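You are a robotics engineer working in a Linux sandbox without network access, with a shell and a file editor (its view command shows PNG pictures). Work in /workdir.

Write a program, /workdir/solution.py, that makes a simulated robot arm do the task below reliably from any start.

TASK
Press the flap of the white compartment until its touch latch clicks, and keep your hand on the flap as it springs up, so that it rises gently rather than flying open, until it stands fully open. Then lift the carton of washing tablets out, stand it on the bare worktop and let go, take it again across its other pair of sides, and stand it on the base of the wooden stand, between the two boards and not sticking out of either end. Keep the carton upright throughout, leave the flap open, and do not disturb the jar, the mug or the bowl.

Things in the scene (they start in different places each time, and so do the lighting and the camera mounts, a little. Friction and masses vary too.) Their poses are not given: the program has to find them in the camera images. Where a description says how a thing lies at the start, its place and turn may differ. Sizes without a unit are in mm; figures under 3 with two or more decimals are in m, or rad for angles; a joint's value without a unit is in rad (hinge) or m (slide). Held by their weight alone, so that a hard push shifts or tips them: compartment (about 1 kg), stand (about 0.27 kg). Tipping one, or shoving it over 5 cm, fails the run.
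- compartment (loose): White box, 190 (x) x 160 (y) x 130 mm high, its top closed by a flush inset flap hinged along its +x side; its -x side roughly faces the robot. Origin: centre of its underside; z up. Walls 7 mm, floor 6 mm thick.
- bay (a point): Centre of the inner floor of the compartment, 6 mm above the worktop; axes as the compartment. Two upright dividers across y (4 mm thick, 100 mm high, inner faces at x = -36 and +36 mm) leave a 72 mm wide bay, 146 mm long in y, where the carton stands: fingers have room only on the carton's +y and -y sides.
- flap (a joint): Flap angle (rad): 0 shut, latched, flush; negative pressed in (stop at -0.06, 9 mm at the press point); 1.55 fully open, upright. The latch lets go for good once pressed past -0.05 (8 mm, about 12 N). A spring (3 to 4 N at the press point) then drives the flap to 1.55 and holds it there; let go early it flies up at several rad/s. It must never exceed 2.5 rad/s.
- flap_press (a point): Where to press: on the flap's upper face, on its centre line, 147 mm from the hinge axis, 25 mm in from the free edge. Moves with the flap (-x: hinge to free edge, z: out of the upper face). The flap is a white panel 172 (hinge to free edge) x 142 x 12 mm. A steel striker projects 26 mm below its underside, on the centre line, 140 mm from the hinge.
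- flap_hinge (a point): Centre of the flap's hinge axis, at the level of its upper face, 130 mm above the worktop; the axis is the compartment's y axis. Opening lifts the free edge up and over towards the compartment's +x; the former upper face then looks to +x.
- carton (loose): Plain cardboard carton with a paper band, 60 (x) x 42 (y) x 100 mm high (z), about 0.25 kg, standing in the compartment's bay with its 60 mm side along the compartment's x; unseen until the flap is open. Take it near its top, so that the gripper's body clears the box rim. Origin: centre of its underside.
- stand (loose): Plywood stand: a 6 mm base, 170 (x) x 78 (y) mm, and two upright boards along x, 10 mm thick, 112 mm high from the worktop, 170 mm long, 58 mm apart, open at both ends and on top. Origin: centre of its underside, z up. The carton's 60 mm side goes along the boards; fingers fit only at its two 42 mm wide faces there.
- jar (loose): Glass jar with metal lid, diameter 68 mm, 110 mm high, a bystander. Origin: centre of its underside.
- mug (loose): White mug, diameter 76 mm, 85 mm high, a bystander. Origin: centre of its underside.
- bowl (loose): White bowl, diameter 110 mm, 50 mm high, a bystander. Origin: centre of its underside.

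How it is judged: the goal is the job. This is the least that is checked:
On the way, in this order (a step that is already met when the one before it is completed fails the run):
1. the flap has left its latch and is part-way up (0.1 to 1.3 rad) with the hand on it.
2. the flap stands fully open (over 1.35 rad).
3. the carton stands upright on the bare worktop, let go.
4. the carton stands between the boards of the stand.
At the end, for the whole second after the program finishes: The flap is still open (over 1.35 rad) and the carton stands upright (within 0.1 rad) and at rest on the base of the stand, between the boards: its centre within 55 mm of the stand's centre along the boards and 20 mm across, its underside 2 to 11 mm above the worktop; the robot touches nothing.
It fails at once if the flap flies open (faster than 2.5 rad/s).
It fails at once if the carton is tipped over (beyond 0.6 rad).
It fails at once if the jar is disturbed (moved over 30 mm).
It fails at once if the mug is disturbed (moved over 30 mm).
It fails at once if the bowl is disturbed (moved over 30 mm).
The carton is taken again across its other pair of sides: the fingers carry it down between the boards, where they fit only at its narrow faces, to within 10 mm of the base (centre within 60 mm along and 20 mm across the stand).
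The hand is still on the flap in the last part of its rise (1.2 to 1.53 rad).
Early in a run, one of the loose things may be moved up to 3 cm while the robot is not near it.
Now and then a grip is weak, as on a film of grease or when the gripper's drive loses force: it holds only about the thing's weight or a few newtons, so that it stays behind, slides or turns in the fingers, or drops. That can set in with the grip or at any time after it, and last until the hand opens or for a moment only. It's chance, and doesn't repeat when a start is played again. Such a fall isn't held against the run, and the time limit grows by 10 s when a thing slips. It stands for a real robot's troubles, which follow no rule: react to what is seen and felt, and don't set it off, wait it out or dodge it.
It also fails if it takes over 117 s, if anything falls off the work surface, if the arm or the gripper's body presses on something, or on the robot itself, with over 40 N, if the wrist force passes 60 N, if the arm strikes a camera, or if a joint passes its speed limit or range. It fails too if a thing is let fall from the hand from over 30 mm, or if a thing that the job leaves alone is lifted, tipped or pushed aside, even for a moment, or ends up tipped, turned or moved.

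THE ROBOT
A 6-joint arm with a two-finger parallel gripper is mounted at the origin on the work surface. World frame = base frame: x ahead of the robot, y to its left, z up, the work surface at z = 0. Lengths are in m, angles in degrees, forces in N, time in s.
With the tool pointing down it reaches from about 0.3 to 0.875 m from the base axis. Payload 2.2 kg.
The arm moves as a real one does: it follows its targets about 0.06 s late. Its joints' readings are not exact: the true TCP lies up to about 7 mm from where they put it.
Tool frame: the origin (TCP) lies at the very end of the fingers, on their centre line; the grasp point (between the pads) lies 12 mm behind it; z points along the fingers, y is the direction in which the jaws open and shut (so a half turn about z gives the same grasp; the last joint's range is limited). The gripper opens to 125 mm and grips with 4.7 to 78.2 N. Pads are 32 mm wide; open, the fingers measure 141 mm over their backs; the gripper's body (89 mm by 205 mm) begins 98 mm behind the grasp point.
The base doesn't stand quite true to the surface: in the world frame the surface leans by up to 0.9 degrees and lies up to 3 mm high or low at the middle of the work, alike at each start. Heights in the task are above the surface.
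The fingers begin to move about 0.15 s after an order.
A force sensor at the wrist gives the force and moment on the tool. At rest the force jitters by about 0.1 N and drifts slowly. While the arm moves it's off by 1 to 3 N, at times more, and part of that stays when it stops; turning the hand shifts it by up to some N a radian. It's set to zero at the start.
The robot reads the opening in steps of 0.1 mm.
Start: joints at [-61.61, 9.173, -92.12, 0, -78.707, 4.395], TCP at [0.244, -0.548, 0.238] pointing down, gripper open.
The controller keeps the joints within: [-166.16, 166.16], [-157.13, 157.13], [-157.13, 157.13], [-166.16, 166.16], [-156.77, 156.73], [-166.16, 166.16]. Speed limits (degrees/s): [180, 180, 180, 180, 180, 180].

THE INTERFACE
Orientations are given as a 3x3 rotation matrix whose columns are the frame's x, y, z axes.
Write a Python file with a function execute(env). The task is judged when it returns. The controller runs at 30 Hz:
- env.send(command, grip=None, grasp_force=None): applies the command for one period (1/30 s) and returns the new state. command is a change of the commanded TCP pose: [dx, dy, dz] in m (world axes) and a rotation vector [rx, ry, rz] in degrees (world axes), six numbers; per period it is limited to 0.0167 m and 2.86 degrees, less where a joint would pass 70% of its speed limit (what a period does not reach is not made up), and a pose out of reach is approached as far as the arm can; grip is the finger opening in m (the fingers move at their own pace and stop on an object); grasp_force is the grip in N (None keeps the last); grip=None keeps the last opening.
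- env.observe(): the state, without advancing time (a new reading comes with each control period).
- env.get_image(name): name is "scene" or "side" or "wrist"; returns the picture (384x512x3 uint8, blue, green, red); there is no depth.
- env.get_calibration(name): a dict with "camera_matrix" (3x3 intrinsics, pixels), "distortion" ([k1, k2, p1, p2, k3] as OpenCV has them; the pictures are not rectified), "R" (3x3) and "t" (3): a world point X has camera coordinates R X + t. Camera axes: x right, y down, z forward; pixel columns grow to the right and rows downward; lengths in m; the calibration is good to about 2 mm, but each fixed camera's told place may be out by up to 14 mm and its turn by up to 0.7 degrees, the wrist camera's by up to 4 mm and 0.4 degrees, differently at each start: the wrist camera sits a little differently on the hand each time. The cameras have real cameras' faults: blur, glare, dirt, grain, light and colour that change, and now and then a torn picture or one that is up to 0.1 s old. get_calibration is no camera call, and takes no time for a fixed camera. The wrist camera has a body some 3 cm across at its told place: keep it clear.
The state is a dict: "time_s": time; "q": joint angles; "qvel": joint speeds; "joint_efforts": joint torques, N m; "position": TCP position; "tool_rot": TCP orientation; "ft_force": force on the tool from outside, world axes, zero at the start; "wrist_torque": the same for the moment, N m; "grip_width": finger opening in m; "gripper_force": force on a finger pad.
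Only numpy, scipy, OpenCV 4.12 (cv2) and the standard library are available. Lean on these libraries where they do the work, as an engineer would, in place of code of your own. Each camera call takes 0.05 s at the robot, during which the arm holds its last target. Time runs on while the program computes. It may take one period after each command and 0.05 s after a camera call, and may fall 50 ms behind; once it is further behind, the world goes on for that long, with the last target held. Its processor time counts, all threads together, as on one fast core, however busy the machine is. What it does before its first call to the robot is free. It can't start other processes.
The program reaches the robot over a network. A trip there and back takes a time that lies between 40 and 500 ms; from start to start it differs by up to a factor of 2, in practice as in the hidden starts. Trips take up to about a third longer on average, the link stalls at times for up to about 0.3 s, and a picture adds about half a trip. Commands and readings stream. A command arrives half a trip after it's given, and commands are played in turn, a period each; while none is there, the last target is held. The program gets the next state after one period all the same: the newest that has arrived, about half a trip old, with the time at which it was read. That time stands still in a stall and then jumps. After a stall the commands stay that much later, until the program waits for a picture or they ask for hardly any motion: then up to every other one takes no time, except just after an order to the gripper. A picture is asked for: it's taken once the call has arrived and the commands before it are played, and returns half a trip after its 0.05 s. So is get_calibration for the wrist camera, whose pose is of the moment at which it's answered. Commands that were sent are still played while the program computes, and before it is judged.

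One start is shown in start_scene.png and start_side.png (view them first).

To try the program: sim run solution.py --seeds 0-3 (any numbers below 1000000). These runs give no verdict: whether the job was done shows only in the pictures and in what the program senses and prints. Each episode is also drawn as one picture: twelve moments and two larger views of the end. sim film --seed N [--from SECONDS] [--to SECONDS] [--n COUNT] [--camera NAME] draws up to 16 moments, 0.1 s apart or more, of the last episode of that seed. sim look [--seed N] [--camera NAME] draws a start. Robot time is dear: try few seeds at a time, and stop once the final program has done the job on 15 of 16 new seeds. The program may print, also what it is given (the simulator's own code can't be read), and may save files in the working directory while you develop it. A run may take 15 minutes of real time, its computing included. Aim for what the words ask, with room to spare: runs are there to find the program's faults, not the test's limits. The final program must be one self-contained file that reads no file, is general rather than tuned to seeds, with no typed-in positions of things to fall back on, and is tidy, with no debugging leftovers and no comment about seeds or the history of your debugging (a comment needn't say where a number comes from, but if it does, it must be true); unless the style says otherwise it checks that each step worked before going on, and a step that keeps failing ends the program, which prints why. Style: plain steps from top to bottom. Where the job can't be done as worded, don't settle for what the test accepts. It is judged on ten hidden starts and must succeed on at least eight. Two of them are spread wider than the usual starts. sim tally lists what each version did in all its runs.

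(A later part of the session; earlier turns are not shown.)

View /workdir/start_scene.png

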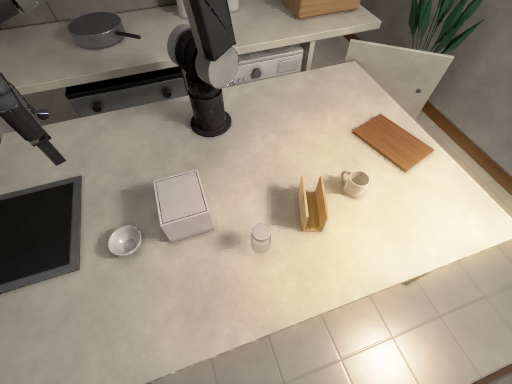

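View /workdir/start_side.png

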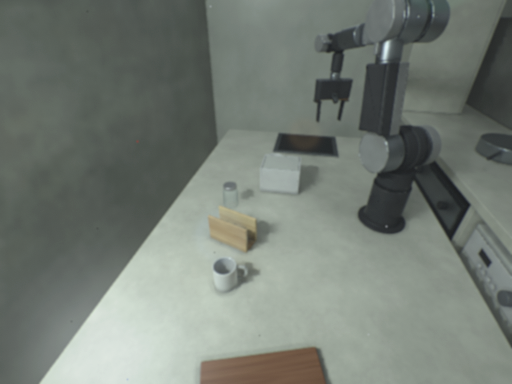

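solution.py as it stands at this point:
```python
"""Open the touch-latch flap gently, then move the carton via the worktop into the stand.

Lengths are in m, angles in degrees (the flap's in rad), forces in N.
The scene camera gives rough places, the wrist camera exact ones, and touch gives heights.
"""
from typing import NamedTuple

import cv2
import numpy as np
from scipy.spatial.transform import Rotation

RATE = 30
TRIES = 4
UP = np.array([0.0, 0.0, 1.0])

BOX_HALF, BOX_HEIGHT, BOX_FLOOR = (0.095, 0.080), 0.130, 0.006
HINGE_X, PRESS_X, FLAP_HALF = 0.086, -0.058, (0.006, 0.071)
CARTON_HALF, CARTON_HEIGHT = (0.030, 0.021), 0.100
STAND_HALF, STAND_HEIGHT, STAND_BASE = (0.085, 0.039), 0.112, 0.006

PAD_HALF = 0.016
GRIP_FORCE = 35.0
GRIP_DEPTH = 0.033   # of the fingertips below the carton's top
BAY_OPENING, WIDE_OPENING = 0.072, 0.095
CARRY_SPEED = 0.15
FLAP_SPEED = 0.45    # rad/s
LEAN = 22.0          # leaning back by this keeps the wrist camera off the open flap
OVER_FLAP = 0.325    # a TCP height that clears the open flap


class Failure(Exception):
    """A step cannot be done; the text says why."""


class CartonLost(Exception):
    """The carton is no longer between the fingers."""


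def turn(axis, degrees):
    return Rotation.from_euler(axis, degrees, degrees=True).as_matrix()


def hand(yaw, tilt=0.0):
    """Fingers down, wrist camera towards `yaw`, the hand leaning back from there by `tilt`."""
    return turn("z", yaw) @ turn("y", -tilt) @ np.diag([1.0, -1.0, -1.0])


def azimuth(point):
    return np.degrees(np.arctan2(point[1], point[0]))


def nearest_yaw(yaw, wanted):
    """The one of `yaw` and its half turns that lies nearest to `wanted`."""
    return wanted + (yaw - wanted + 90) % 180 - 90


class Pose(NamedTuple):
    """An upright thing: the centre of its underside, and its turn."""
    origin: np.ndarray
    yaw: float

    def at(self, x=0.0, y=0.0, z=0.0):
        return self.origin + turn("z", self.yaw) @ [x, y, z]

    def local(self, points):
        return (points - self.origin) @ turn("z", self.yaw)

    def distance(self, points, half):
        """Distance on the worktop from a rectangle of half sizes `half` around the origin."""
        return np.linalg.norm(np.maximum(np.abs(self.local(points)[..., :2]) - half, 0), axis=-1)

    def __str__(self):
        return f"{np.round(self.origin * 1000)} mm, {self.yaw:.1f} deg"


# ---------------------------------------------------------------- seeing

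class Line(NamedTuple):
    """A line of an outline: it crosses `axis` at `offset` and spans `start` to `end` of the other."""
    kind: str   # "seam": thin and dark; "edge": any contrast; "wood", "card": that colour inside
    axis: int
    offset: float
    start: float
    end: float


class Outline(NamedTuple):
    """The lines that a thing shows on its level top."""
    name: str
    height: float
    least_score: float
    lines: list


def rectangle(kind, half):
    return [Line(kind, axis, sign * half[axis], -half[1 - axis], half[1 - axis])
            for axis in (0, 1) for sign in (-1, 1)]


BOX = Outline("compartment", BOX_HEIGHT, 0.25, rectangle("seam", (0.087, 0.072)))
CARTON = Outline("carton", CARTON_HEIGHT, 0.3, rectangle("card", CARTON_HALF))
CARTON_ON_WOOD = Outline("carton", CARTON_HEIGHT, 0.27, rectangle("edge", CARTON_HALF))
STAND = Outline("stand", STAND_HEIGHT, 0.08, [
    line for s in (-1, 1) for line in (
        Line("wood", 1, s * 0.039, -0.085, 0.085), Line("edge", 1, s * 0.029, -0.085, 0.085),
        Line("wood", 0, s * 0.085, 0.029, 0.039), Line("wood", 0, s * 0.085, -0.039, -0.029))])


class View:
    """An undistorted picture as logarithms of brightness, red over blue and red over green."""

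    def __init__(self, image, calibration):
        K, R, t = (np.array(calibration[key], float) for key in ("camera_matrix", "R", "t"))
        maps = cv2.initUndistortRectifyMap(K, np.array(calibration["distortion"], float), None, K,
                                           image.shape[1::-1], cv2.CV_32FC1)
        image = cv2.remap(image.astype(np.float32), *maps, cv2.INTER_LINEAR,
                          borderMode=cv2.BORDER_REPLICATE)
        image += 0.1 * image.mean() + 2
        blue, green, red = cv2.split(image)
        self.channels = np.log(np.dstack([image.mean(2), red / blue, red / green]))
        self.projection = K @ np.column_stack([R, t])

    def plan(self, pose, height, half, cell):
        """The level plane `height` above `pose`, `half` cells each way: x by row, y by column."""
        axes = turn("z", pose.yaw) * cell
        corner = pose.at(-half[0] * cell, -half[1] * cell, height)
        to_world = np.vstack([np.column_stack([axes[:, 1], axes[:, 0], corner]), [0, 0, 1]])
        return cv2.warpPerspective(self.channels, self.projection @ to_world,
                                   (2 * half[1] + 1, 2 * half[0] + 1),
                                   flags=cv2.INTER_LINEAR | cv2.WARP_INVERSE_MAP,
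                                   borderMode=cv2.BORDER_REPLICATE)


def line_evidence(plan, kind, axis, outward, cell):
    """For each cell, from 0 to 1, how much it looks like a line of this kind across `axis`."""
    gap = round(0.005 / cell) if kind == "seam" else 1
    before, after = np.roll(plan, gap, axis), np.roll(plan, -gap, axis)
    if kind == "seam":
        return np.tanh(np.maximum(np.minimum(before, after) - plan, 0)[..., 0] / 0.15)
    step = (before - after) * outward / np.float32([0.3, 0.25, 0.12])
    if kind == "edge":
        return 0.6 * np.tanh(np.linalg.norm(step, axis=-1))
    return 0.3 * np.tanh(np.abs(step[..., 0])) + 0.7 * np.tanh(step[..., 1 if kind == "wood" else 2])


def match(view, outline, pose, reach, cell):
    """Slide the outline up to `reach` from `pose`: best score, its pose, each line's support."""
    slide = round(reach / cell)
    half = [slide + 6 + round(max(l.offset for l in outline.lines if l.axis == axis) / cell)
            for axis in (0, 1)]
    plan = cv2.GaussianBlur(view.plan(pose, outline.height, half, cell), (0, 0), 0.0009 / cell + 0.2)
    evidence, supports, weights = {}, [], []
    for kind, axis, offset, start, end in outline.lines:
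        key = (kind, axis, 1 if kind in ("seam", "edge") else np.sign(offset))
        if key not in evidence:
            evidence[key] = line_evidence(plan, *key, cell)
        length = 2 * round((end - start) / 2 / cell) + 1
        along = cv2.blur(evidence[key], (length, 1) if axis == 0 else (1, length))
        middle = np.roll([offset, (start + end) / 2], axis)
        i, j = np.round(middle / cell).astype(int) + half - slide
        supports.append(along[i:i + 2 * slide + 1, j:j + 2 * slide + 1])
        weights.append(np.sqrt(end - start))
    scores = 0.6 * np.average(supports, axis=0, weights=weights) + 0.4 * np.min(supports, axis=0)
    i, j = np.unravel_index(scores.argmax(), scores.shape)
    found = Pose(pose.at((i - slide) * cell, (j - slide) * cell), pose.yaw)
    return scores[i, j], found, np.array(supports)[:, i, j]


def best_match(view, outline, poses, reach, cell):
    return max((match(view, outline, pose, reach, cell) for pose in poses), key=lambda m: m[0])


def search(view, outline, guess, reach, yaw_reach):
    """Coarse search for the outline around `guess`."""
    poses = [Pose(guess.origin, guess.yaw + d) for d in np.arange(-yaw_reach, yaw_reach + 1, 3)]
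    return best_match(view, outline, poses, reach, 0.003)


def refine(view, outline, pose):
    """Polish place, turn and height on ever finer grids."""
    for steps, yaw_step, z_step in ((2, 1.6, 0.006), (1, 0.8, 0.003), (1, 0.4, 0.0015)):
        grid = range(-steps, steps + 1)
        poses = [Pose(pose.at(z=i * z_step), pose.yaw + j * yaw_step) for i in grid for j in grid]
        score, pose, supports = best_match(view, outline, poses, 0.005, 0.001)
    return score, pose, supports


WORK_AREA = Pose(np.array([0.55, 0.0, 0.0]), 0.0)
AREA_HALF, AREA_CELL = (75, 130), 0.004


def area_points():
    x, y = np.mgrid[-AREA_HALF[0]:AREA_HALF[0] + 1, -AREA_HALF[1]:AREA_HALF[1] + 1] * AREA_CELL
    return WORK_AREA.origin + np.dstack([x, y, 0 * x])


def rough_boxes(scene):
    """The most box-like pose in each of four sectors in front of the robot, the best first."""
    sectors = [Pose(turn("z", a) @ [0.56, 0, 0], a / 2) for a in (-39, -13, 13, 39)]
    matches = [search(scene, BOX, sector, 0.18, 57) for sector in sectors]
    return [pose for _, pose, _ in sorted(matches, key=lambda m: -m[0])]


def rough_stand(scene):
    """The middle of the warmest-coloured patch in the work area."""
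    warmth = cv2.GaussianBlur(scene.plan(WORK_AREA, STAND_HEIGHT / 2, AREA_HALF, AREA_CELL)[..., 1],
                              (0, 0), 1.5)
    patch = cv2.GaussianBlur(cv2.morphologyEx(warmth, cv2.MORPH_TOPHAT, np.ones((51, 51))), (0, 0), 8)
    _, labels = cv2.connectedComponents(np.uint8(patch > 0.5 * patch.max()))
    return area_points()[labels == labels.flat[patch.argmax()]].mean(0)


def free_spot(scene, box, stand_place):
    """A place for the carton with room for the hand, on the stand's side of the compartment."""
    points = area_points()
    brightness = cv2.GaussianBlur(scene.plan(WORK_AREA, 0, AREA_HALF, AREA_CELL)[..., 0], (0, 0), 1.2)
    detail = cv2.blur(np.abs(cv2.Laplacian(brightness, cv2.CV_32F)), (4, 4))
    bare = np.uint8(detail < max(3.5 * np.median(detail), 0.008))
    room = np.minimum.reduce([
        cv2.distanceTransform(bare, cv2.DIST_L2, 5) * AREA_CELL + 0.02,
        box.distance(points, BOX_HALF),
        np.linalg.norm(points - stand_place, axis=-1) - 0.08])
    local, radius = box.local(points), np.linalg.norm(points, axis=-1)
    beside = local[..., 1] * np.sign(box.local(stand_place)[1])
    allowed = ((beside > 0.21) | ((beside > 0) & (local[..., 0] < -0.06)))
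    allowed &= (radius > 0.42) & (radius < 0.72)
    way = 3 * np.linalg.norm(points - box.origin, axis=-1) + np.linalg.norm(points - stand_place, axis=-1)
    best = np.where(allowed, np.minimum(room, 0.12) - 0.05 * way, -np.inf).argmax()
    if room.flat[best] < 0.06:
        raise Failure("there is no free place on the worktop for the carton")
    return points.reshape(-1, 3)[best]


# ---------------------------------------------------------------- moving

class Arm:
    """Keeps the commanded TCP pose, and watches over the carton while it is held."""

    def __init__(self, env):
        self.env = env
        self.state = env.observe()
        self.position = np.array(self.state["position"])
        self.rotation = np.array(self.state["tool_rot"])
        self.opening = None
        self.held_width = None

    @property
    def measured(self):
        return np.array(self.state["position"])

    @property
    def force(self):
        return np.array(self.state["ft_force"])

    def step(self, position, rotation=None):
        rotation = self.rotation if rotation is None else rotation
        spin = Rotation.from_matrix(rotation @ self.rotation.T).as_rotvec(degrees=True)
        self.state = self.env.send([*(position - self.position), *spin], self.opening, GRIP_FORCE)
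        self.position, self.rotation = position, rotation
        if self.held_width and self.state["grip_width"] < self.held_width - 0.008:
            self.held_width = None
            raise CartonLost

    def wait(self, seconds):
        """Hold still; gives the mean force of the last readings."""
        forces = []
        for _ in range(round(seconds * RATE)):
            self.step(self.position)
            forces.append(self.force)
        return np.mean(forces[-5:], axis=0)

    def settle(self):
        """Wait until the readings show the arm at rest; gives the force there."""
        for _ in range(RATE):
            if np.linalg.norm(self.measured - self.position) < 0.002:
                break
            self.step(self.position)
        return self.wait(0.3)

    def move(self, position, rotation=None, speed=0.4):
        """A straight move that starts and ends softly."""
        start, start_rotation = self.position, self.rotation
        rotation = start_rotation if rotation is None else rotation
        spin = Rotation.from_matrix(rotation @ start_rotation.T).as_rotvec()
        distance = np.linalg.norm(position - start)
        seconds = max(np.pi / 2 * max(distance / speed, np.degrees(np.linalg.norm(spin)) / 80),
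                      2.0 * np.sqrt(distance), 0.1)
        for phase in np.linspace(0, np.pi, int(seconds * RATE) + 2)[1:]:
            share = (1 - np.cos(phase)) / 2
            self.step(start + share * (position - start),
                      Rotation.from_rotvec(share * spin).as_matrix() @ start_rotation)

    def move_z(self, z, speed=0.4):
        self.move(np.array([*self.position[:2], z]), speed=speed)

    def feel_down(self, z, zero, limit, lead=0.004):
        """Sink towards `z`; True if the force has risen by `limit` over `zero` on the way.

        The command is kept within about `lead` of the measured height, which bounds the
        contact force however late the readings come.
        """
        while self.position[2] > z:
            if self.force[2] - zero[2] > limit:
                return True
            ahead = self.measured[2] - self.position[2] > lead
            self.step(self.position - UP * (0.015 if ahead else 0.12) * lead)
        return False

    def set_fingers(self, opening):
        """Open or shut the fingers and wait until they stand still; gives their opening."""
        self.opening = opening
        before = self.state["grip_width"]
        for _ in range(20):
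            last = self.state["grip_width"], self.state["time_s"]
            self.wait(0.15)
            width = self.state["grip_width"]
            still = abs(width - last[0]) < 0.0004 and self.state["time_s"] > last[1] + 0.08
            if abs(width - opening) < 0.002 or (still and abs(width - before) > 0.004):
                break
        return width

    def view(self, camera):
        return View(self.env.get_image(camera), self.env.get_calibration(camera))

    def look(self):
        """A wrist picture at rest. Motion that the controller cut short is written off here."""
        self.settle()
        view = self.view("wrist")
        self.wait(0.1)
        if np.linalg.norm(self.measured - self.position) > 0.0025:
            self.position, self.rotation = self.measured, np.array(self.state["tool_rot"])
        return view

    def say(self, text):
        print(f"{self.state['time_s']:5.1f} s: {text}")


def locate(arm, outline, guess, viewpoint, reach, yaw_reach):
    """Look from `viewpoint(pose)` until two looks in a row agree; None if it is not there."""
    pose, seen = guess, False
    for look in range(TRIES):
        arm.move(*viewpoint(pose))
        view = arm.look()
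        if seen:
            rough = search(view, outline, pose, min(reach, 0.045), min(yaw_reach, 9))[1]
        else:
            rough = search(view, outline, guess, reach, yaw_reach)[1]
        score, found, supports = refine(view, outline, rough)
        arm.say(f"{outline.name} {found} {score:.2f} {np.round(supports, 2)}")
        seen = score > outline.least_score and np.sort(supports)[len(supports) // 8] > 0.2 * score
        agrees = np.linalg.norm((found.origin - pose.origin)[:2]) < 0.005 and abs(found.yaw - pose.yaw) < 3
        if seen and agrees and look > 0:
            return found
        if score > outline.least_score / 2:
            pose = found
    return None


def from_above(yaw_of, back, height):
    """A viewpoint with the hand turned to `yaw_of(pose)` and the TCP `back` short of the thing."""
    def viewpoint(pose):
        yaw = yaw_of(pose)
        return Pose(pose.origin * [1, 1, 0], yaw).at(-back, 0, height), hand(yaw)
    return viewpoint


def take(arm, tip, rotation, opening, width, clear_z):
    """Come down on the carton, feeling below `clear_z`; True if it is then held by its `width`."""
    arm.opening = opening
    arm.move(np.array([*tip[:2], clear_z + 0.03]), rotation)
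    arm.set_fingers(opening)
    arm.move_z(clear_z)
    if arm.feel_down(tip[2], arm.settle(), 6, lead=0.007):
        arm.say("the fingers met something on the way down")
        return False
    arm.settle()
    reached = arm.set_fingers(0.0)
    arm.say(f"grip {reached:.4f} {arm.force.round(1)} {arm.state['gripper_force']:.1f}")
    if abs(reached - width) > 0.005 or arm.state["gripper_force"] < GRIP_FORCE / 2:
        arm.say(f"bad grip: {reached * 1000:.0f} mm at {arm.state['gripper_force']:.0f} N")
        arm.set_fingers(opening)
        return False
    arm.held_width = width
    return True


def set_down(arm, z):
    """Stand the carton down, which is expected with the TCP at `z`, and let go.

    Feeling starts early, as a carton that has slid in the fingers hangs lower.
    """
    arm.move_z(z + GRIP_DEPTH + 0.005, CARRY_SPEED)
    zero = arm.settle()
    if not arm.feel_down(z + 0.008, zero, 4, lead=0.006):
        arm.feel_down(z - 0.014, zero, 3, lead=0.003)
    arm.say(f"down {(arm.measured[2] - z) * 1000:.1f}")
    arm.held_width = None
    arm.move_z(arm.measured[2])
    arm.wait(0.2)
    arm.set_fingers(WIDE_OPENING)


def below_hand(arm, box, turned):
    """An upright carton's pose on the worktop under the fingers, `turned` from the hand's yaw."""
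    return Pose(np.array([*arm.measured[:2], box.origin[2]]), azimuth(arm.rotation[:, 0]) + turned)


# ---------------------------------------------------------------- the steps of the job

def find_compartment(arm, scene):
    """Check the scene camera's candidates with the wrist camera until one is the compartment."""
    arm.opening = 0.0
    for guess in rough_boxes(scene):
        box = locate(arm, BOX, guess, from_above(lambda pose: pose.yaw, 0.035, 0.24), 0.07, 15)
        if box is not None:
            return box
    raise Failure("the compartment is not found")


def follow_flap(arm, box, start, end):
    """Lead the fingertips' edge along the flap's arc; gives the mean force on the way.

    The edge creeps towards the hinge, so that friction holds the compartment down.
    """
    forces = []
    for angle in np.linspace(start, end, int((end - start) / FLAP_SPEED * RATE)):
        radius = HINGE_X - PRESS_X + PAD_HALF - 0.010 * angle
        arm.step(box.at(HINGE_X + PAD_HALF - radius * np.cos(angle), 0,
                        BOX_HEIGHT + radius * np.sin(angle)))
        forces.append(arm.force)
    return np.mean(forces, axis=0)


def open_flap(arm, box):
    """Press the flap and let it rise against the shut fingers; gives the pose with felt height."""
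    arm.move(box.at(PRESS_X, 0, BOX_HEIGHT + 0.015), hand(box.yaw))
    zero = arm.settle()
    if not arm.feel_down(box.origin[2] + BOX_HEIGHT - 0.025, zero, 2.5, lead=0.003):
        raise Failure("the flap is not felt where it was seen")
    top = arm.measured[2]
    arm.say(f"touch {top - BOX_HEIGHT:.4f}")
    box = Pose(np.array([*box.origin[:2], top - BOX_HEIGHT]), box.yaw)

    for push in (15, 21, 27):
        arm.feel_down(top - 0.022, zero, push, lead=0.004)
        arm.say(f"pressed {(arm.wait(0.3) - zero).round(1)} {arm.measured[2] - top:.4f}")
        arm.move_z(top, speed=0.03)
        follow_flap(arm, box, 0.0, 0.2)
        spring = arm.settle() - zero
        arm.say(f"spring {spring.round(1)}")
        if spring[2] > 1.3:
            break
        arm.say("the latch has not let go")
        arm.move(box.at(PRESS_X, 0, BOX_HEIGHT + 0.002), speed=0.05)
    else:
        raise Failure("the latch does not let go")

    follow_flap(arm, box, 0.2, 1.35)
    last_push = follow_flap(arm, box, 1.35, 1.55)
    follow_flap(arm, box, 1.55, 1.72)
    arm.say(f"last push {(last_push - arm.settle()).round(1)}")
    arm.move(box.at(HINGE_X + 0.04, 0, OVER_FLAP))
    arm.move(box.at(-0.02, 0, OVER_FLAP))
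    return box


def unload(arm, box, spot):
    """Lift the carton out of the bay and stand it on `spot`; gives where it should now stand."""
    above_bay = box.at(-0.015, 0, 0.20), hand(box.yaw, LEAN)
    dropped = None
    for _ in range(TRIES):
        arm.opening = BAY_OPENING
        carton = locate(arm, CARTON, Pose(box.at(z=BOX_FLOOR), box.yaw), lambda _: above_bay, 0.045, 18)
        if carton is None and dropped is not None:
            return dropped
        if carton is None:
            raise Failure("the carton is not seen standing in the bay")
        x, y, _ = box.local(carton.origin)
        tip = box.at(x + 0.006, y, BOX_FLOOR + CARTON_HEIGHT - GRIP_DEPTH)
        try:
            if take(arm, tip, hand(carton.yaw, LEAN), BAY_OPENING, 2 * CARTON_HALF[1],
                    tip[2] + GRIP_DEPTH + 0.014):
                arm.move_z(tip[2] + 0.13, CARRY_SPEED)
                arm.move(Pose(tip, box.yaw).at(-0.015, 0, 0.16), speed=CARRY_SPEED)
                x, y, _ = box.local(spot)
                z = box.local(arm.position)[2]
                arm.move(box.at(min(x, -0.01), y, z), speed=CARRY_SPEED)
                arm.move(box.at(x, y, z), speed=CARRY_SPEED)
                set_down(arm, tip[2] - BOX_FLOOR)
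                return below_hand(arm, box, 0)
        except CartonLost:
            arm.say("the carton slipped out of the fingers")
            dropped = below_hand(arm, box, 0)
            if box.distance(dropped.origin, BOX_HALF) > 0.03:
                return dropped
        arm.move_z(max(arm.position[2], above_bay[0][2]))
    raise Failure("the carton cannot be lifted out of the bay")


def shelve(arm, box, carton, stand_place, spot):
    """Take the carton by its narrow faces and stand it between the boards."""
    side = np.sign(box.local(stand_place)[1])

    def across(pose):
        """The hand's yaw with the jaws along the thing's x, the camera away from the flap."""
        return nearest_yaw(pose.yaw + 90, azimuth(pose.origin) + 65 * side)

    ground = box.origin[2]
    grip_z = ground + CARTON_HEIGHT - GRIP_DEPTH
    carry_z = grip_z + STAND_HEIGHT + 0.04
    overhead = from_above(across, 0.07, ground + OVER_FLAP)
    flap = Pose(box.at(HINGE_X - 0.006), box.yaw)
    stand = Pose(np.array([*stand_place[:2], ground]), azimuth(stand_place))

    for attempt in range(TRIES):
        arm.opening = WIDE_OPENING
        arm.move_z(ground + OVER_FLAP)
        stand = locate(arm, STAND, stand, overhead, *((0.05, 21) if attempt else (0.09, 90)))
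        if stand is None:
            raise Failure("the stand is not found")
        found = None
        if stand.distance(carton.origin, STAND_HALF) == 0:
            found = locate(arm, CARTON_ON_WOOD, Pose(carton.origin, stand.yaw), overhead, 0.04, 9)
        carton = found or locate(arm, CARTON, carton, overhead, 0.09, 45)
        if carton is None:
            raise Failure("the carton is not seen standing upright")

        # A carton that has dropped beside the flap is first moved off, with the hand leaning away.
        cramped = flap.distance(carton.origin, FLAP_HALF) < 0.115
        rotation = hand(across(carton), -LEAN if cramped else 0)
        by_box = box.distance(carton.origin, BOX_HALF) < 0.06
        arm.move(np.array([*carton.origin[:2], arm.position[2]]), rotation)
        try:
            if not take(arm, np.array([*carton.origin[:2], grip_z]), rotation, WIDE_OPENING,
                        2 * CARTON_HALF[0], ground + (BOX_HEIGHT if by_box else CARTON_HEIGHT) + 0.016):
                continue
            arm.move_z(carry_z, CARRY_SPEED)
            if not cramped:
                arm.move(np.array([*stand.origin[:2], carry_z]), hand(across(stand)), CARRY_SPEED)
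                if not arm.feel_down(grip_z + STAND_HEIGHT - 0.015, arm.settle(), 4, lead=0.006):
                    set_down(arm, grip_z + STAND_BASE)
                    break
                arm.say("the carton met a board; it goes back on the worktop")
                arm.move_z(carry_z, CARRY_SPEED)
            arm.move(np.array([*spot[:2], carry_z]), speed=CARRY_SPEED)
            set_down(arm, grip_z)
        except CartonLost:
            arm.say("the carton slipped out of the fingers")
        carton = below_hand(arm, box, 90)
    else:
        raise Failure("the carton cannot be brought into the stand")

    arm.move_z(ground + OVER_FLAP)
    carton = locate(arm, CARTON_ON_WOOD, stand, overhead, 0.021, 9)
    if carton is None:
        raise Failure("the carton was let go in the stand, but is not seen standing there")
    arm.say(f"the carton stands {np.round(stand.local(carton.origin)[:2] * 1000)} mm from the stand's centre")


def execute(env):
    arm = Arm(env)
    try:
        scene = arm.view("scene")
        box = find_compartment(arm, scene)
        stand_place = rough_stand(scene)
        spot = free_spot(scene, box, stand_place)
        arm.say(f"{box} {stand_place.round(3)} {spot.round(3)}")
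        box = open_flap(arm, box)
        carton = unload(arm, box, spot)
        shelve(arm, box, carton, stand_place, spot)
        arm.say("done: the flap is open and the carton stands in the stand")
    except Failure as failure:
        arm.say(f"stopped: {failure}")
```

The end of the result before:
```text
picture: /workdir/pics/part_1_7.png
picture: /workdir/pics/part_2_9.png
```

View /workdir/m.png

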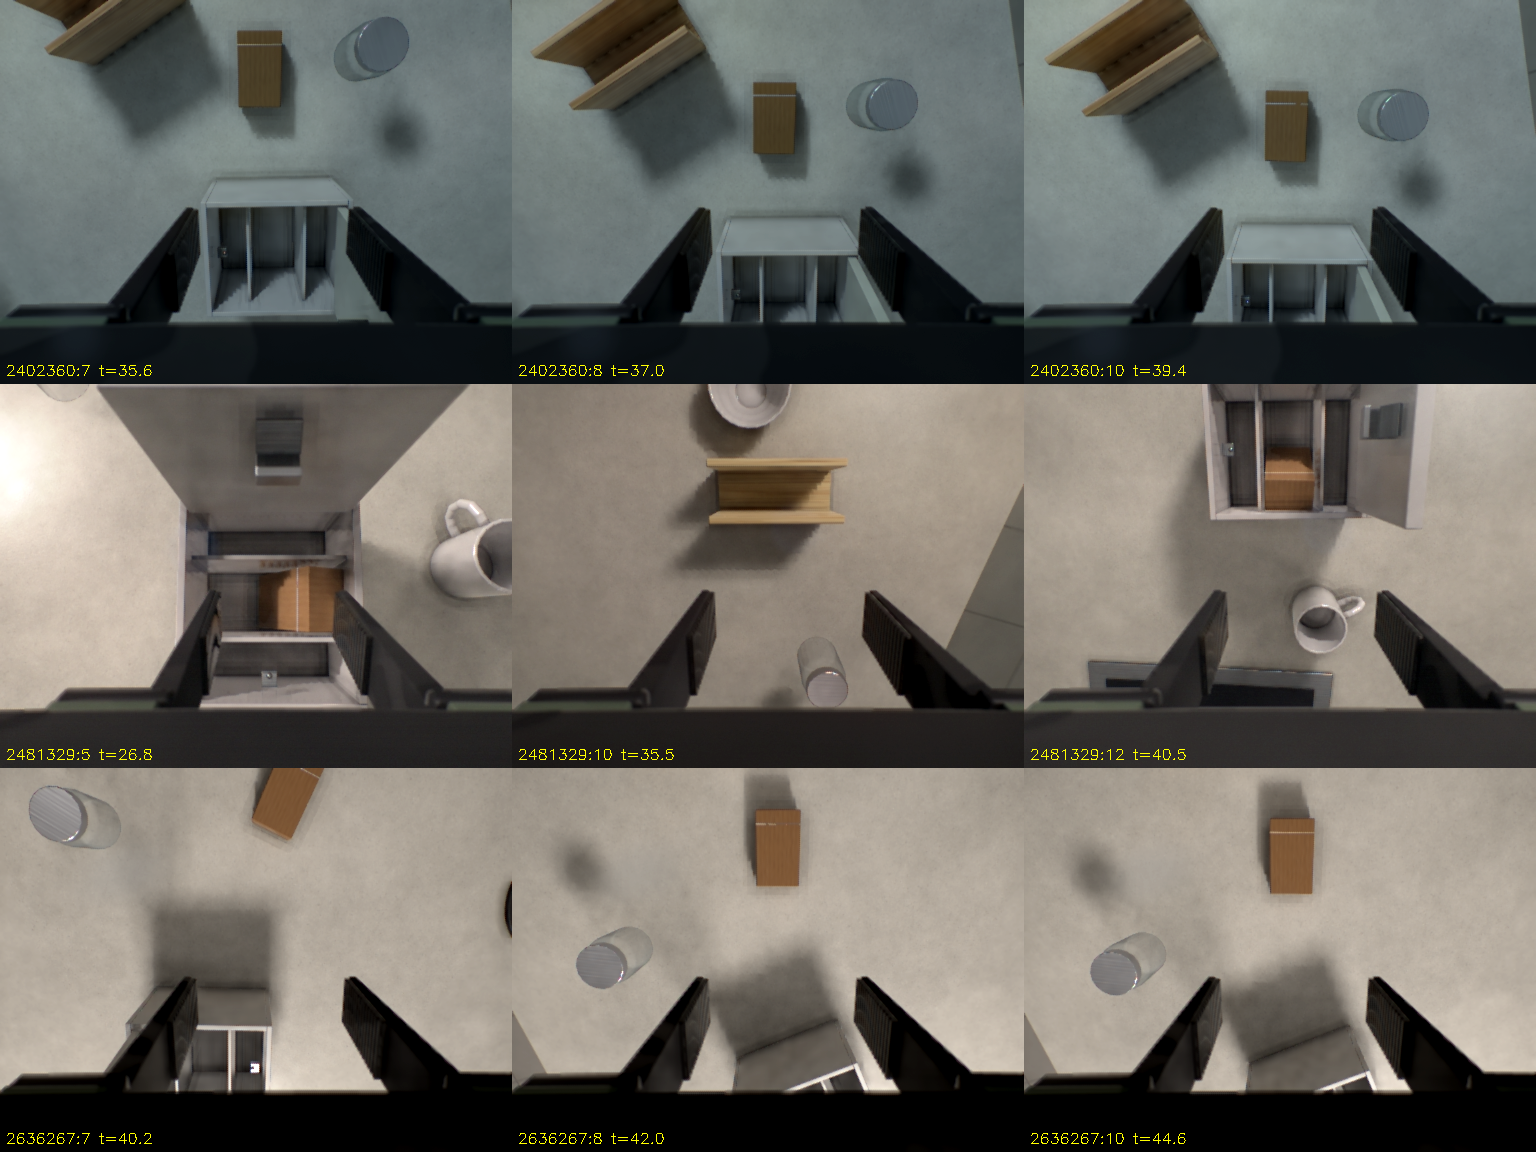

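```bash
cd /workdir; python3 - <<'E'
import pickle,numpy as np,glob,sys
from solution import *
for f in sorted(glob.glob('dev/data/r*.pkl')):
    im,log=pickle.load(open(f,'rb'))
    S=[s for _,g,s in log[:next(i for i,l in enumerate(log) if l[1] and l[1]>0.05)]]
    P=np.array([s['position'] for s in S]);g=np.array([s['gripper_force'] for s in S]);F=np.array([s['ft_force'] for s in S])
    i0=P[:,2].argmin();R=S[i0]['tool_rot'];x=(P-P[i0])@R[:,0]+PRESS_X-HINGE_X-PAD_HALF;z=P[:,2]-P[i0,2]-0.01
    ang=np.arctan2(z,-x);k=np.arange(len(S));on=(k>i0)&(g>0)
    last=k[on].max();m=(k>i0)&(k<=last)&(ang>0.05)
    print(f[-11:],'idle',g[:i0-90].max().round(2),'contact share',(g[m]>0).mean().round(3),'g@0.2',np.median(g[m&(abs(ang-.2)<.02)]).round(2),'g@1.4',np.median(g[m&(abs(ang-1.4)<.1)]).round(2),'last contact at',ang[last].round(2))
E
```

```text
1958818.pkl idle 0.0 contact share 1.0 g@0.2 1.51 g@1.4 0.99 last contact at 1.56
1972898.pkl idle 0.0 contact share 1.0 g@0.2 1.53 g@1.4 0.98 last contact at 1.55
2143961.pkl idle 0.0 contact share 1.0 g@0.2 1.53 g@1.4 0.98 last contact at 1.58
2168025.pkl idle 0.0 contact share 1.0 g@0.2 1.51 g@1.4 0.98 last contact at 1.54
2241542.pkl idle 0.0 contact share 1.0 g@0.2 1.56 g@1.4 0.97 last contact at 1.53
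2265394.pkl idle 0.0 contact share 1.0 g@0.2 1.49 g@1.4 0.99 last contact at 1.56
2318059.pkl idle 0.0 contact share 1.0 g@0.2 1.51 g@1.4 0.98 last contact at 1.55
2402360.pkl idle 0.0 contact share 1.0 g@0.2 1.51 g@1.4 0.98 last contact at 1.55
2481329.pkl idle 0.0 contact share 1.0 g@0.2 1.55 g@1.4 0.98 last contact at 1.54
2493361.pkl idle 0.0 contact share 1.0 g@0.2 1.56 g@1.4 0.98 last contact at 1.55
2590515.pkl idle 0.0 contact share 1.0 g@0.2 1.5 g@1.4 0.99 last contact at 1.56
2636267.pkl idle 0.0 contact share 1.0 g@0.2 1.54 g@1.4 0.98 last contact at 1.57
```

```bash
cd /workdir; python3 - <<'E'
s=open('solution.py').read()
def rep(a,b):
    global s
    assert s.count(a)==1,a
    s=s.replace(a,b)
a=s.index('def locate(')
s=s[:a]+'''def locate(arm, outline, guess, viewpoint, reach, yaw_reach):
    """Look from `viewpoint(pose)` until two looks in a row agree; None if it is not there."""
    pose, seen = guess, False
    for look in range(TRIES):
        arm.move(*viewpoint(pose))
        view = arm.look()
        if seen:
            rough = search(view, outline, pose, min(reach, 0.045), min(yaw_reach, 9))[1]
        else:
            rough = search(view, outline, guess, reach, yaw_reach)[1]
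        score, found, supports = refine(view, outline, rough)
        weakest = np.sort(supports)[len(supports) // 8]   # one line in eight may be invisible
        seen = score > outline.least_score and weakest > 0.2 * score
        shift = np.linalg.norm((found.origin - pose.origin)[:2])
        if seen and look > 0 and shift < 0.005 and abs(found.yaw - pose.yaw) < 3:
            arm.say(f"{outline.name} at {found}")
            return found
        if score > outline.least_score / 2:
            pose = found
    return None


def from_above(yaw_of, back, height):
    """A viewpoint with the hand turned to `yaw_of(pose)` and the TCP `back` short of the thing."""
    def viewpoint(pose):
        yaw = yaw_of(pose)
        return Pose(pose.origin * [1, 1, 0], yaw).at(-back, 0, height), hand(yaw)
    return viewpoint


def take(arm, tip, rotation, opening, width, clear_z):
    """Come down on the carton, feeling below `clear_z`; True if it is then held by its `width`."""
    arm.opening = opening
    arm.move(at_height(tip, clear_z + 0.03), rotation)
    arm.set_fingers(opening)
    arm.move_z(clear_z)
    if arm.feel_down(tip[2], arm.settle(), 6, lead=0.007):
        arm.say("the fingers met something on the way down")
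        return False
    arm.settle()
    reached = arm.set_fingers(0.0)
    if abs(reached - width) > 0.005 or arm.pad_force < GRIP_FORCE / 2:
        arm.say(f"bad grip: {reached * 1000:.0f} mm at {arm.pad_force:.0f} N")
        arm.set_fingers(opening)
        return False
    arm.held_width = width
    return True


def set_down(arm, z):
    """Stand the carton down, which is expected with the TCP at `z`, and let go.

    Feeling starts early, as a carton that has slid in the fingers hangs lower.
    """
    arm.move_z(z + GRIP_DEPTH + 0.005, CARRY_SPEED)
    zero = arm.settle()
    if not arm.feel_down(z + 0.008, zero, 4, lead=0.006):
        arm.feel_down(z - 0.016, zero, 3, lead=0.003)
    arm.say(f"carton set down, {(arm.measured[2] - z) * 1000:+.0f} mm from the expected height")
    arm.held_width = None
    arm.move_z(arm.measured[2])
    arm.wait(0.2)
    arm.set_fingers(WIDE_OPENING)


def below_hand(arm, box, turned):
    """An upright carton's pose on the worktop under the fingers, `turned` from the hand's yaw."""
    return Pose(at_height(arm.measured, box.origin[2]), azimuth(arm.rotation[:, 0]) + turned)


def clears_flap(box, tip, rotation):
    """Whether the hand's body and camera stay off the open flap with the fingertips over `tip`."""
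    body = np.mgrid[-0.045:0.1:9j, -0.103:0.103:15j, -0.25:-0.11:3j].reshape(3, -1).T
    flap = Pose(box.at(HINGE_X - FLAP_HALF[0]), box.yaw)
    return flap.distance(tip + body @ rotation.T, FLAP_HALF).min() > 0.018


# ---------------------------------------------------------------- the steps of the job

def find_compartment(arm, scene):
    """Check the scene camera's candidates with the wrist camera until one is the compartment."""
    arm.opening = 0.0
    for guess in rough_boxes(scene):
        box = locate(arm, BOX, guess, from_above(lambda pose: pose.yaw, 0.035, 0.24), 0.07, 15)
        if box is not None:
            return box
    raise Failure("the compartment is not found")


def follow_flap(arm, box, start, end):
    """Lead the fingertips' edge along the flap's arc, from angle `start` to `end`.

    The edge creeps towards the hinge, so that friction holds the compartment down.
    """
    for angle in np.linspace(start, end, int((end - start) / FLAP_SPEED * RATE)):
        radius = HINGE_X - PRESS_X + PAD_HALF - 0.010 * angle
        arm.step(box.at(HINGE_X + PAD_HALF - radius * np.cos(angle), 0,
                        BOX_HEIGHT + radius * np.sin(angle)))


def open_flap(arm, box):
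    """Press the flap and let it rise against the shut fingers; gives the pose with felt height."""
    arm.move(box.at(PRESS_X, 0, BOX_HEIGHT + 0.015), hand(box.yaw))
    zero = arm.settle()
    if not arm.feel_down(box.origin[2] + BOX_HEIGHT - 0.025, zero, 2.5, lead=0.003):
        raise Failure("the flap is not felt where it was seen")
    top = arm.measured[2]
    box = Pose(at_height(box.origin, top - BOX_HEIGHT), box.yaw)

    # A released flap follows the fingers up and keeps pushing on them.
    for push in (15, 21, 27):
        arm.feel_down(top - 0.022, zero, push, lead=0.004)
        arm.wait(0.3)
        arm.move_z(top, speed=0.03)
        follow_flap(arm, box, 0.0, 0.2)
        if arm.settle()[2] - zero[2] > 2 or arm.pad_force > 0.3:
            break
        arm.say("the latch has not let go")
        arm.move(box.at(PRESS_X, 0, BOX_HEIGHT + 0.002), speed=0.05)
    else:
        raise Failure("the latch does not let go")

    follow_flap(arm, box, 0.2, 1.5)
    if arm.pad_force < 0.1:
        raise Failure("the flap did not follow the hand to the end of its rise")
    follow_flap(arm, box, 1.5, 1.72)
    arm.say("the flap is open")
    arm.move(box.at(HINGE_X + 0.04, 0, OVER_FLAP))
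    arm.move(box.at(-0.02, 0, OVER_FLAP))
    return box


def unload(arm, box, spot):
    """Lift the carton out of the bay and stand it on `spot`; gives where it should now stand."""
    bay = Pose(box.at(z=BOX_FLOOR), box.yaw)
    above_bay = box.at(-0.015, 0, 0.20), hand(box.yaw, LEAN)
    dropped = None
    for _ in range(TRIES):
        arm.opening = BAY_OPENING
        carton = locate(arm, CARTON, bay, lambda _: above_bay, 0.045, 18)
        if carton is None and dropped is not None:
            return dropped
        if carton is None:
            raise Failure("the carton is not seen standing in the bay")

        x, y, _ = box.local(carton.origin)
        tip = bay.at(x + 0.006, np.clip(y, -BAY_ROOM, BAY_ROOM), CARTON_HEIGHT - GRIP_DEPTH)
        try:
            if take(arm, tip, hand(carton.yaw, LEAN), BAY_OPENING, 2 * CARTON_HALF[1],
                    tip[2] + GRIP_DEPTH + 0.014):
                # Up between the dividers, back from the flap's striker, then sideways past the flap.
                arm.move_z(tip[2] + 0.13, CARRY_SPEED)
                arm.move(Pose(tip, box.yaw).at(-0.015, 0, 0.16), speed=CARRY_SPEED)
                x, y, _ = box.local(spot)
                z = box.local(arm.position)[2]
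                arm.move(box.at(min(x, -0.01), y, z), speed=CARRY_SPEED)
                arm.move(box.at(x, y, z), speed=CARRY_SPEED)
                set_down(arm, tip[2] - BOX_FLOOR)
                return below_hand(arm, box, 0)
        except CartonLost:
            arm.say("the carton slipped out of the fingers")
            dropped = below_hand(arm, box, 0)
            if box.distance(dropped.origin, BOX_HALF) > 0.03:
                return dropped
        arm.move_z(max(arm.position[2], above_bay[0][2]))
    raise Failure("the carton cannot be lifted out of the bay")


def shelve(arm, box, carton, stand_place, spot):
    """Take the carton by its narrow faces and stand it between the boards.

    Stand and carton are seen with the hand turned alike, so the camera's offset cancels.
    """
    side = np.sign(box.local(stand_place)[1])

    def across(pose):
        """The hand's yaw with the jaws along the thing's x, the camera away from the flap."""
        return nearest_yaw(pose.yaw + 90, azimuth(pose.origin) + 65 * side)

    ground = box.origin[2]
    grip_z = ground + CARTON_HEIGHT - GRIP_DEPTH
    carry_z = grip_z + STAND_HEIGHT + 0.04
    overhead = from_above(across, 0.07, ground + OVER_FLAP)
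    stand = Pose(at_height(stand_place, ground), azimuth(stand_place))

    for attempt in range(TRIES):
        arm.opening = WIDE_OPENING
        arm.move_z(ground + OVER_FLAP)
        stand = locate(arm, STAND, stand, overhead, 0.09, 21 if attempt else 90)
        if stand is None:
            raise Failure("the stand is not found")

        in_stand = None
        if stand.distance(carton.origin, STAND_HALF) == 0:
            in_stand = locate(arm, CARTON_ON_WOOD, Pose(carton.origin, stand.yaw), overhead, 0.04, 9)
        carton = in_stand or locate(arm, CARTON, carton, overhead, 0.09, 45)
        if carton is None:
            raise Failure("the carton is not seen standing upright")

        # A carton that has dropped beside the flap is first moved off, with the hand leaning away.
        tip = at_height(carton.origin, grip_z)
        cramped = not clears_flap(box, tip, hand(across(carton)))
        rotation = hand(across(carton), -LEAN if cramped else 0)
        from_box = box.distance(tip, BOX_HALF)
        if from_box < 0.015 or not clears_flap(box, tip, rotation):
            raise Failure("the carton has dropped where the hand cannot take it")
        clear_z = ground + (BOX_HEIGHT if from_box < 0.06 else CARTON_HEIGHT) + 0.016
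        arm.move(at_height(tip, arm.position[2]), rotation)
        if not take(arm, tip, rotation, WIDE_OPENING, 2 * CARTON_HALF[0], clear_z):
            continue

        try:
            arm.move_z(carry_z, CARRY_SPEED)
            if not cramped:
                arm.move(at_height(stand.origin, carry_z), hand(across(stand)), CARRY_SPEED)
                if not arm.feel_down(grip_z + STAND_HEIGHT - 0.015, arm.settle(), 4, lead=0.006):
                    set_down(arm, grip_z + STAND_BASE)
                    break
                arm.say("the carton met a board; it goes back on the worktop")
                arm.move_z(carry_z, CARRY_SPEED)
            arm.move(at_height(spot, carry_z), speed=CARRY_SPEED)
            set_down(arm, grip_z)
        except CartonLost:
            arm.say("the carton slipped out of the fingers")
        carton = below_hand(arm, box, 90)
    else:
        raise Failure("the carton cannot be brought into the stand")

    arm.move_z(ground + OVER_FLAP)
    carton = locate(arm, CARTON_ON_WOOD, stand, overhead, 0.021, 9)
    if carton is None:
        raise Failure("the carton was let go in the stand, but is not seen standing there")
    along, off_line, _ = stand.local(carton.origin) * 1000
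    arm.say(f"the carton stands {along:+.0f} mm along and {off_line:+.0f} mm across from the stand's centre")


def execute(env):
    arm = Arm(env)
    try:
        scene = arm.view("scene")
        box = find_compartment(arm, scene)
        stand_place = rough_stand(scene)
        spot = free_spot(scene, box, stand_place)
        box = open_flap(arm, box)
        carton = unload(arm, box, spot)
        shelve(arm, box, carton, stand_place, spot)
        arm.say("done")
    except Failure as failure:
        arm.say(f"stopped: {failure}")
'''
rep('def azimuth(point):','''def at_height(point, z):
    return np.array([point[0], point[1], z])


def azimuth(point):''')
rep('self.move(np.array([*self.position[:2], z]), speed=speed)','self.move(at_height(self.position, z), speed=speed)')
rep('''    def step(self, position''','''    @property
    def pad_force(self):
        return self.state["gripper_force"]

    def step(self, position''')
rep('BAY_OPENING, WIDE_OPENING = 0.072, 0.095\n','BAY_OPENING, WIDE_OPENING = 0.072, 0.095\nBAY_ROOM = 0.020     # how far off the bay\'s centre the open fingers still fit\n')
rep('''f"{np.round(self.origin * 1000)} mm, {self.yaw:.1f} deg"''','''f"({self.origin[0]:.3f}, {self.origin[1]:.3f}), {self.yaw:.1f} deg"''')
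open('solution.py','w').write(s)
E
sed -n 1,330p solution.py; awk 'length>105' solution.py
```

```text
"""Open the touch-latch flap gently, then move the carton via the worktop into the stand.

Lengths are in m, angles in degrees (the flap's in rad), forces in N.
The scene camera gives rough places, the wrist camera exact ones, and touch gives heights.
"""
from typing import NamedTuple

import cv2
import numpy as np
from scipy.spatial.transform import Rotation

RATE = 30
TRIES = 4
UP = np.array([0.0, 0.0, 1.0])

BOX_HALF, BOX_HEIGHT, BOX_FLOOR = (0.095, 0.080), 0.130, 0.006
HINGE_X, PRESS_X, FLAP_HALF = 0.086, -0.058, (0.006, 0.071)
CARTON_HALF, CARTON_HEIGHT = (0.030, 0.021), 0.100
STAND_HALF, STAND_HEIGHT, STAND_BASE = (0.085, 0.039), 0.112, 0.006

PAD_HALF = 0.016
GRIP_FORCE = 35.0
GRIP_DEPTH = 0.033   # of the fingertips below the carton's top
BAY_OPENING, WIDE_OPENING = 0.072, 0.095
BAY_ROOM = 0.020     # how far off the bay's centre the open fingers still fit
CARRY_SPEED = 0.15
FLAP_SPEED = 0.45    # rad/s
LEAN = 22.0          # leaning back by this keeps the wrist camera off the open flap
OVER_FLAP = 0.325    # a TCP height that clears the open flap


class Failure(Exception):
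    """A step cannot be done; the text says why."""


class CartonLost(Exception):
    """The carton is no longer between the fingers."""


def turn(axis, degrees):
    return Rotation.from_euler(axis, degrees, degrees=True).as_matrix()


def hand(yaw, tilt=0.0):
    """Fingers down, wrist camera towards `yaw`, the hand leaning back from there by `tilt`."""
    return turn("z", yaw) @ turn("y", -tilt) @ np.diag([1.0, -1.0, -1.0])


def at_height(point, z):
    return np.array([point[0], point[1], z])


def azimuth(point):
    return np.degrees(np.arctan2(point[1], point[0]))


def nearest_yaw(yaw, wanted):
    """The one of `yaw` and its half turns that lies nearest to `wanted`."""
    return wanted + (yaw - wanted + 90) % 180 - 90


class Pose(NamedTuple):
    """An upright thing: the centre of its underside, and its turn."""
    origin: np.ndarray
    yaw: float

    def at(self, x=0.0, y=0.0, z=0.0):
        return self.origin + turn("z", self.yaw) @ [x, y, z]

    def local(self, points):
        return (points - self.origin) @ turn("z", self.yaw)

    def distance(self, points, half):
        """Distance on the worktop from a rectangle of half sizes `half` around the origin."""
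        return np.linalg.norm(np.maximum(np.abs(self.local(points)[..., :2]) - half, 0), axis=-1)

    def __str__(self):
        return f"({self.origin[0]:.3f}, {self.origin[1]:.3f}), {self.yaw:.1f} deg"


# ---------------------------------------------------------------- seeing

class Line(NamedTuple):
    """A line of an outline: it crosses `axis` at `offset` and spans `start` to `end` of the other."""
    kind: str   # "seam": thin and dark; "edge": any contrast; "wood", "card": that colour inside
    axis: int
    offset: float
    start: float
    end: float


class Outline(NamedTuple):
    """The lines that a thing shows on its level top."""
    name: str
    height: float
    least_score: float
    lines: list


def rectangle(kind, half):
    return [Line(kind, axis, sign * half[axis], -half[1 - axis], half[1 - axis])
            for axis in (0, 1) for sign in (-1, 1)]


BOX = Outline("compartment", BOX_HEIGHT, 0.25, rectangle("seam", (0.087, 0.072)))
CARTON = Outline("carton", CARTON_HEIGHT, 0.3, rectangle("card", CARTON_HALF))
CARTON_ON_WOOD = Outline("carton", CARTON_HEIGHT, 0.27, rectangle("edge", CARTON_HALF))
STAND = Outline("stand", STAND_HEIGHT, 0.08, [
    line for s in (-1, 1) for line in (
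        Line("wood", 1, s * 0.039, -0.085, 0.085), Line("edge", 1, s * 0.029, -0.085, 0.085),
        Line("wood", 0, s * 0.085, 0.029, 0.039), Line("wood", 0, s * 0.085, -0.039, -0.029))])


class View:
    """An undistorted picture as logarithms of brightness, red over blue and red over green."""

    def __init__(self, image, calibration):
        K, R, t = (np.array(calibration[key], float) for key in ("camera_matrix", "R", "t"))
        maps = cv2.initUndistortRectifyMap(K, np.array(calibration["distortion"], float), None, K,
                                           image.shape[1::-1], cv2.CV_32FC1)
        image = cv2.remap(image.astype(np.float32), *maps, cv2.INTER_LINEAR,
                          borderMode=cv2.BORDER_REPLICATE)
        image += 0.1 * image.mean() + 2
        blue, green, red = cv2.split(image)
        self.channels = np.log(np.dstack([image.mean(2), red / blue, red / green]))
        self.projection = K @ np.column_stack([R, t])

    def plan(self, pose, height, half, cell):
        """The level plane `height` above `pose`, `half` cells each way: x by row, y by column."""
        axes = turn("z", pose.yaw) * cell
        corner = pose.at(-half[0] * cell, -half[1] * cell, height)
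        to_world = np.vstack([np.column_stack([axes[:, 1], axes[:, 0], corner]), [0, 0, 1]])
        return cv2.warpPerspective(self.channels, self.projection @ to_world,
                                   (2 * half[1] + 1, 2 * half[0] + 1),
                                   flags=cv2.INTER_LINEAR | cv2.WARP_INVERSE_MAP,
                                   borderMode=cv2.BORDER_REPLICATE)


def line_evidence(plan, kind, axis, outward, cell):
    """For each cell, from 0 to 1, how much it looks like a line of this kind across `axis`."""
    gap = round(0.005 / cell) if kind == "seam" else 1
    before, after = np.roll(plan, gap, axis), np.roll(plan, -gap, axis)
    if kind == "seam":
        return np.tanh(np.maximum(np.minimum(before, after) - plan, 0)[..., 0] / 0.15)
    step = (before - after) * outward / np.float32([0.3, 0.25, 0.12])
    if kind == "edge":
        return 0.6 * np.tanh(np.linalg.norm(step, axis=-1))
    return 0.3 * np.tanh(np.abs(step[..., 0])) + 0.7 * np.tanh(step[..., 1 if kind == "wood" else 2])


def match(view, outline, pose, reach, cell):
    """Slide the outline up to `reach` from `pose`: best score, its pose, each line's support."""
    slide = round(reach / cell)
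    half = [slide + 6 + round(max(l.offset for l in outline.lines if l.axis == axis) / cell)
            for axis in (0, 1)]
    plan = cv2.GaussianBlur(view.plan(pose, outline.height, half, cell), (0, 0), 0.0009 / cell + 0.2)
    evidence, supports, weights = {}, [], []
    for kind, axis, offset, start, end in outline.lines:
        key = (kind, axis, 1 if kind in ("seam", "edge") else np.sign(offset))
        if key not in evidence:
            evidence[key] = line_evidence(plan, *key, cell)
        length = 2 * round((end - start) / 2 / cell) + 1
        along = cv2.blur(evidence[key], (length, 1) if axis == 0 else (1, length))
        middle = np.roll([offset, (start + end) / 2], axis)
        i, j = np.round(middle / cell).astype(int) + half - slide
        supports.append(along[i:i + 2 * slide + 1, j:j + 2 * slide + 1])
        weights.append(np.sqrt(end - start))
    scores = 0.6 * np.average(supports, axis=0, weights=weights) + 0.4 * np.min(supports, axis=0)
    i, j = np.unravel_index(scores.argmax(), scores.shape)
    found = Pose(pose.at((i - slide) * cell, (j - slide) * cell), pose.yaw)
    return scores[i, j], found, np.array(supports)[:, i, j]


def best_match(view, outline, poses, reach, cell):
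    return max((match(view, outline, pose, reach, cell) for pose in poses), key=lambda m: m[0])


def search(view, outline, guess, reach, yaw_reach):
    """Coarse search for the outline around `guess`."""
    poses = [Pose(guess.origin, guess.yaw + d) for d in np.arange(-yaw_reach, yaw_reach + 1, 3)]
    return best_match(view, outline, poses, reach, 0.003)


def refine(view, outline, pose):
    """Polish place, turn and height on ever finer grids."""
    for steps, yaw_step, z_step in ((2, 1.6, 0.006), (1, 0.8, 0.003), (1, 0.4, 0.0015)):
        grid = range(-steps, steps + 1)
        poses = [Pose(pose.at(z=i * z_step), pose.yaw + j * yaw_step) for i in grid for j in grid]
        score, pose, supports = best_match(view, outline, poses, 0.005, 0.001)
    return score, pose, supports


WORK_AREA = Pose(np.array([0.55, 0.0, 0.0]), 0.0)
AREA_HALF, AREA_CELL = (75, 130), 0.004


def area_points():
    x, y = np.mgrid[-AREA_HALF[0]:AREA_HALF[0] + 1, -AREA_HALF[1]:AREA_HALF[1] + 1] * AREA_CELL
    return WORK_AREA.origin + np.dstack([x, y, 0 * x])


def rough_boxes(scene):
    """The most box-like pose in each of four sectors in front of the robot, the best first."""
    sectors = [Pose(turn("z", a) @ [0.56, 0, 0], a / 2) for a in (-39, -13, 13, 39)]
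    matches = [search(scene, BOX, sector, 0.18, 57) for sector in sectors]
    return [pose for _, pose, _ in sorted(matches, key=lambda m: -m[0])]


def rough_stand(scene):
    """The middle of the warmest-coloured patch in the work area."""
    warmth = cv2.GaussianBlur(scene.plan(WORK_AREA, STAND_HEIGHT / 2, AREA_HALF, AREA_CELL)[..., 1],
                              (0, 0), 1.5)
    patch = cv2.GaussianBlur(cv2.morphologyEx(warmth, cv2.MORPH_TOPHAT, np.ones((51, 51))), (0, 0), 8)
    _, labels = cv2.connectedComponents(np.uint8(patch > 0.5 * patch.max()))
    return area_points()[labels == labels.flat[patch.argmax()]].mean(0)


def free_spot(scene, box, stand_place):
    """A place for the carton with room for the hand, on the stand's side of the compartment."""
    points = area_points()
    brightness = cv2.GaussianBlur(scene.plan(WORK_AREA, 0, AREA_HALF, AREA_CELL)[..., 0], (0, 0), 1.2)
    detail = cv2.blur(np.abs(cv2.Laplacian(brightness, cv2.CV_32F)), (4, 4))
    bare = np.uint8(detail < max(3.5 * np.median(detail), 0.008))
    room = np.minimum.reduce([
        cv2.distanceTransform(bare, cv2.DIST_L2, 5) * AREA_CELL + 0.02,
        box.distance(points, BOX_HALF),
        np.linalg.norm(points - stand_place, axis=-1) - 0.08])
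    local, radius = box.local(points), np.linalg.norm(points, axis=-1)
    beside = local[..., 1] * np.sign(box.local(stand_place)[1])
    allowed = ((beside > 0.21) | ((beside > 0) & (local[..., 0] < -0.06)))
    allowed &= (radius > 0.42) & (radius < 0.72)
    way = 3 * np.linalg.norm(points - box.origin, axis=-1) + np.linalg.norm(points - stand_place, axis=-1)
    best = np.where(allowed, np.minimum(room, 0.12) - 0.05 * way, -np.inf).argmax()
    if room.flat[best] < 0.06:
        raise Failure("there is no free place on the worktop for the carton")
    return points.reshape(-1, 3)[best]


# ---------------------------------------------------------------- moving

class Arm:
    """Keeps the commanded TCP pose, and watches over the carton while it is held."""

    def __init__(self, env):
        self.env = env
        self.state = env.observe()
        self.position = np.array(self.state["position"])
        self.rotation = np.array(self.state["tool_rot"])
        self.opening = None
        self.held_width = None

    @property
    def measured(self):
        return np.array(self.state["position"])

    @property
    def force(self):
        return np.array(self.state["ft_force"])

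    @property
    def pad_force(self):
        return self.state["gripper_force"]

    def step(self, position, rotation=None):
        rotation = self.rotation if rotation is None else rotation
        spin = Rotation.from_matrix(rotation @ self.rotation.T).as_rotvec(degrees=True)
        self.state = self.env.send([*(position - self.position), *spin], self.opening, GRIP_FORCE)
        self.position, self.rotation = position, rotation
        if self.held_width and self.state["grip_width"] < self.held_width - 0.008:
            self.held_width = None
            raise CartonLost

    def wait(self, seconds):
        """Hold still; gives the mean force of the last readings."""
        forces = []
        for _ in range(round(seconds * RATE)):
            self.step(self.position)
            forces.append(self.force)
        return np.mean(forces[-5:], axis=0)

    def settle(self):
        """Wait until the readings show the arm at rest; gives the force there."""
        for _ in range(RATE):
            if np.linalg.norm(self.measured - self.position) < 0.002:
                break
            self.step(self.position)
        return self.wait(0.3)

    def move(self, position, rotation=None, speed=0.4):
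        """A straight move that starts and ends softly."""
        start, start_rotation = self.position, self.rotation
        rotation = start_rotation if rotation is None else rotation
        spin = Rotation.from_matrix(rotation @ start_rotation.T).as_rotvec()
        distance = np.linalg.norm(position - start)
        seconds = max(np.pi / 2 * max(distance / speed, np.degrees(np.linalg.norm(spin)) / 80),
                      2.0 * np.sqrt(distance), 0.1)
        for phase in np.linspace(0, np.pi, int(seconds * RATE) + 2)[1:]:
            share = (1 - np.cos(phase)) / 2
            self.step(start + share * (position - start),
                      Rotation.from_rotvec(share * spin).as_matrix() @ start_rotation)

    def move_z(self, z, speed=0.4):
        self.move(at_height(self.position, z), speed=speed)

    def feel_down(self, z, zero, limit, lead=0.004):
        """Sink towards `z`; True if the force has risen by `limit` over `zero` on the way.

        The command is kept within about `lead` of the measured height, which bounds the
        contact force however late the readings come.
        """
        while self.position[2] > z:
            if self.force[2] - zero[2] > limit:
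                return True
            ahead = self.measured[2] - self.position[2] > lead
            self.step(self.position - UP * (0.015 if ahead else 0.12) * lead)
        return False

    def set_fingers(self, opening):
        """Open or shut the fingers and wait until they stand still; gives their opening."""
        self.opening = opening
        before = self.state["grip_width"]
        for _ in range(20):
            last = self.state["grip_width"], self.state["time_s"]
            self.wait(0.15)
            width = self.state["grip_width"]
            still = abs(width - last[0]) < 0.0004 and self.state["time_s"] > last[1] + 0.08
            if abs(width - opening) < 0.002 or (still and abs(width - before) > 0.004):
                break
        return width

    way = 3 * np.linalg.norm(points - box.origin, axis=-1) + np.linalg.norm(points - stand_place, axis=-1)
    arm.say(f"the carton stands {along:+.0f} mm along and {off_line:+.0f} mm across from the stand's centre")
```

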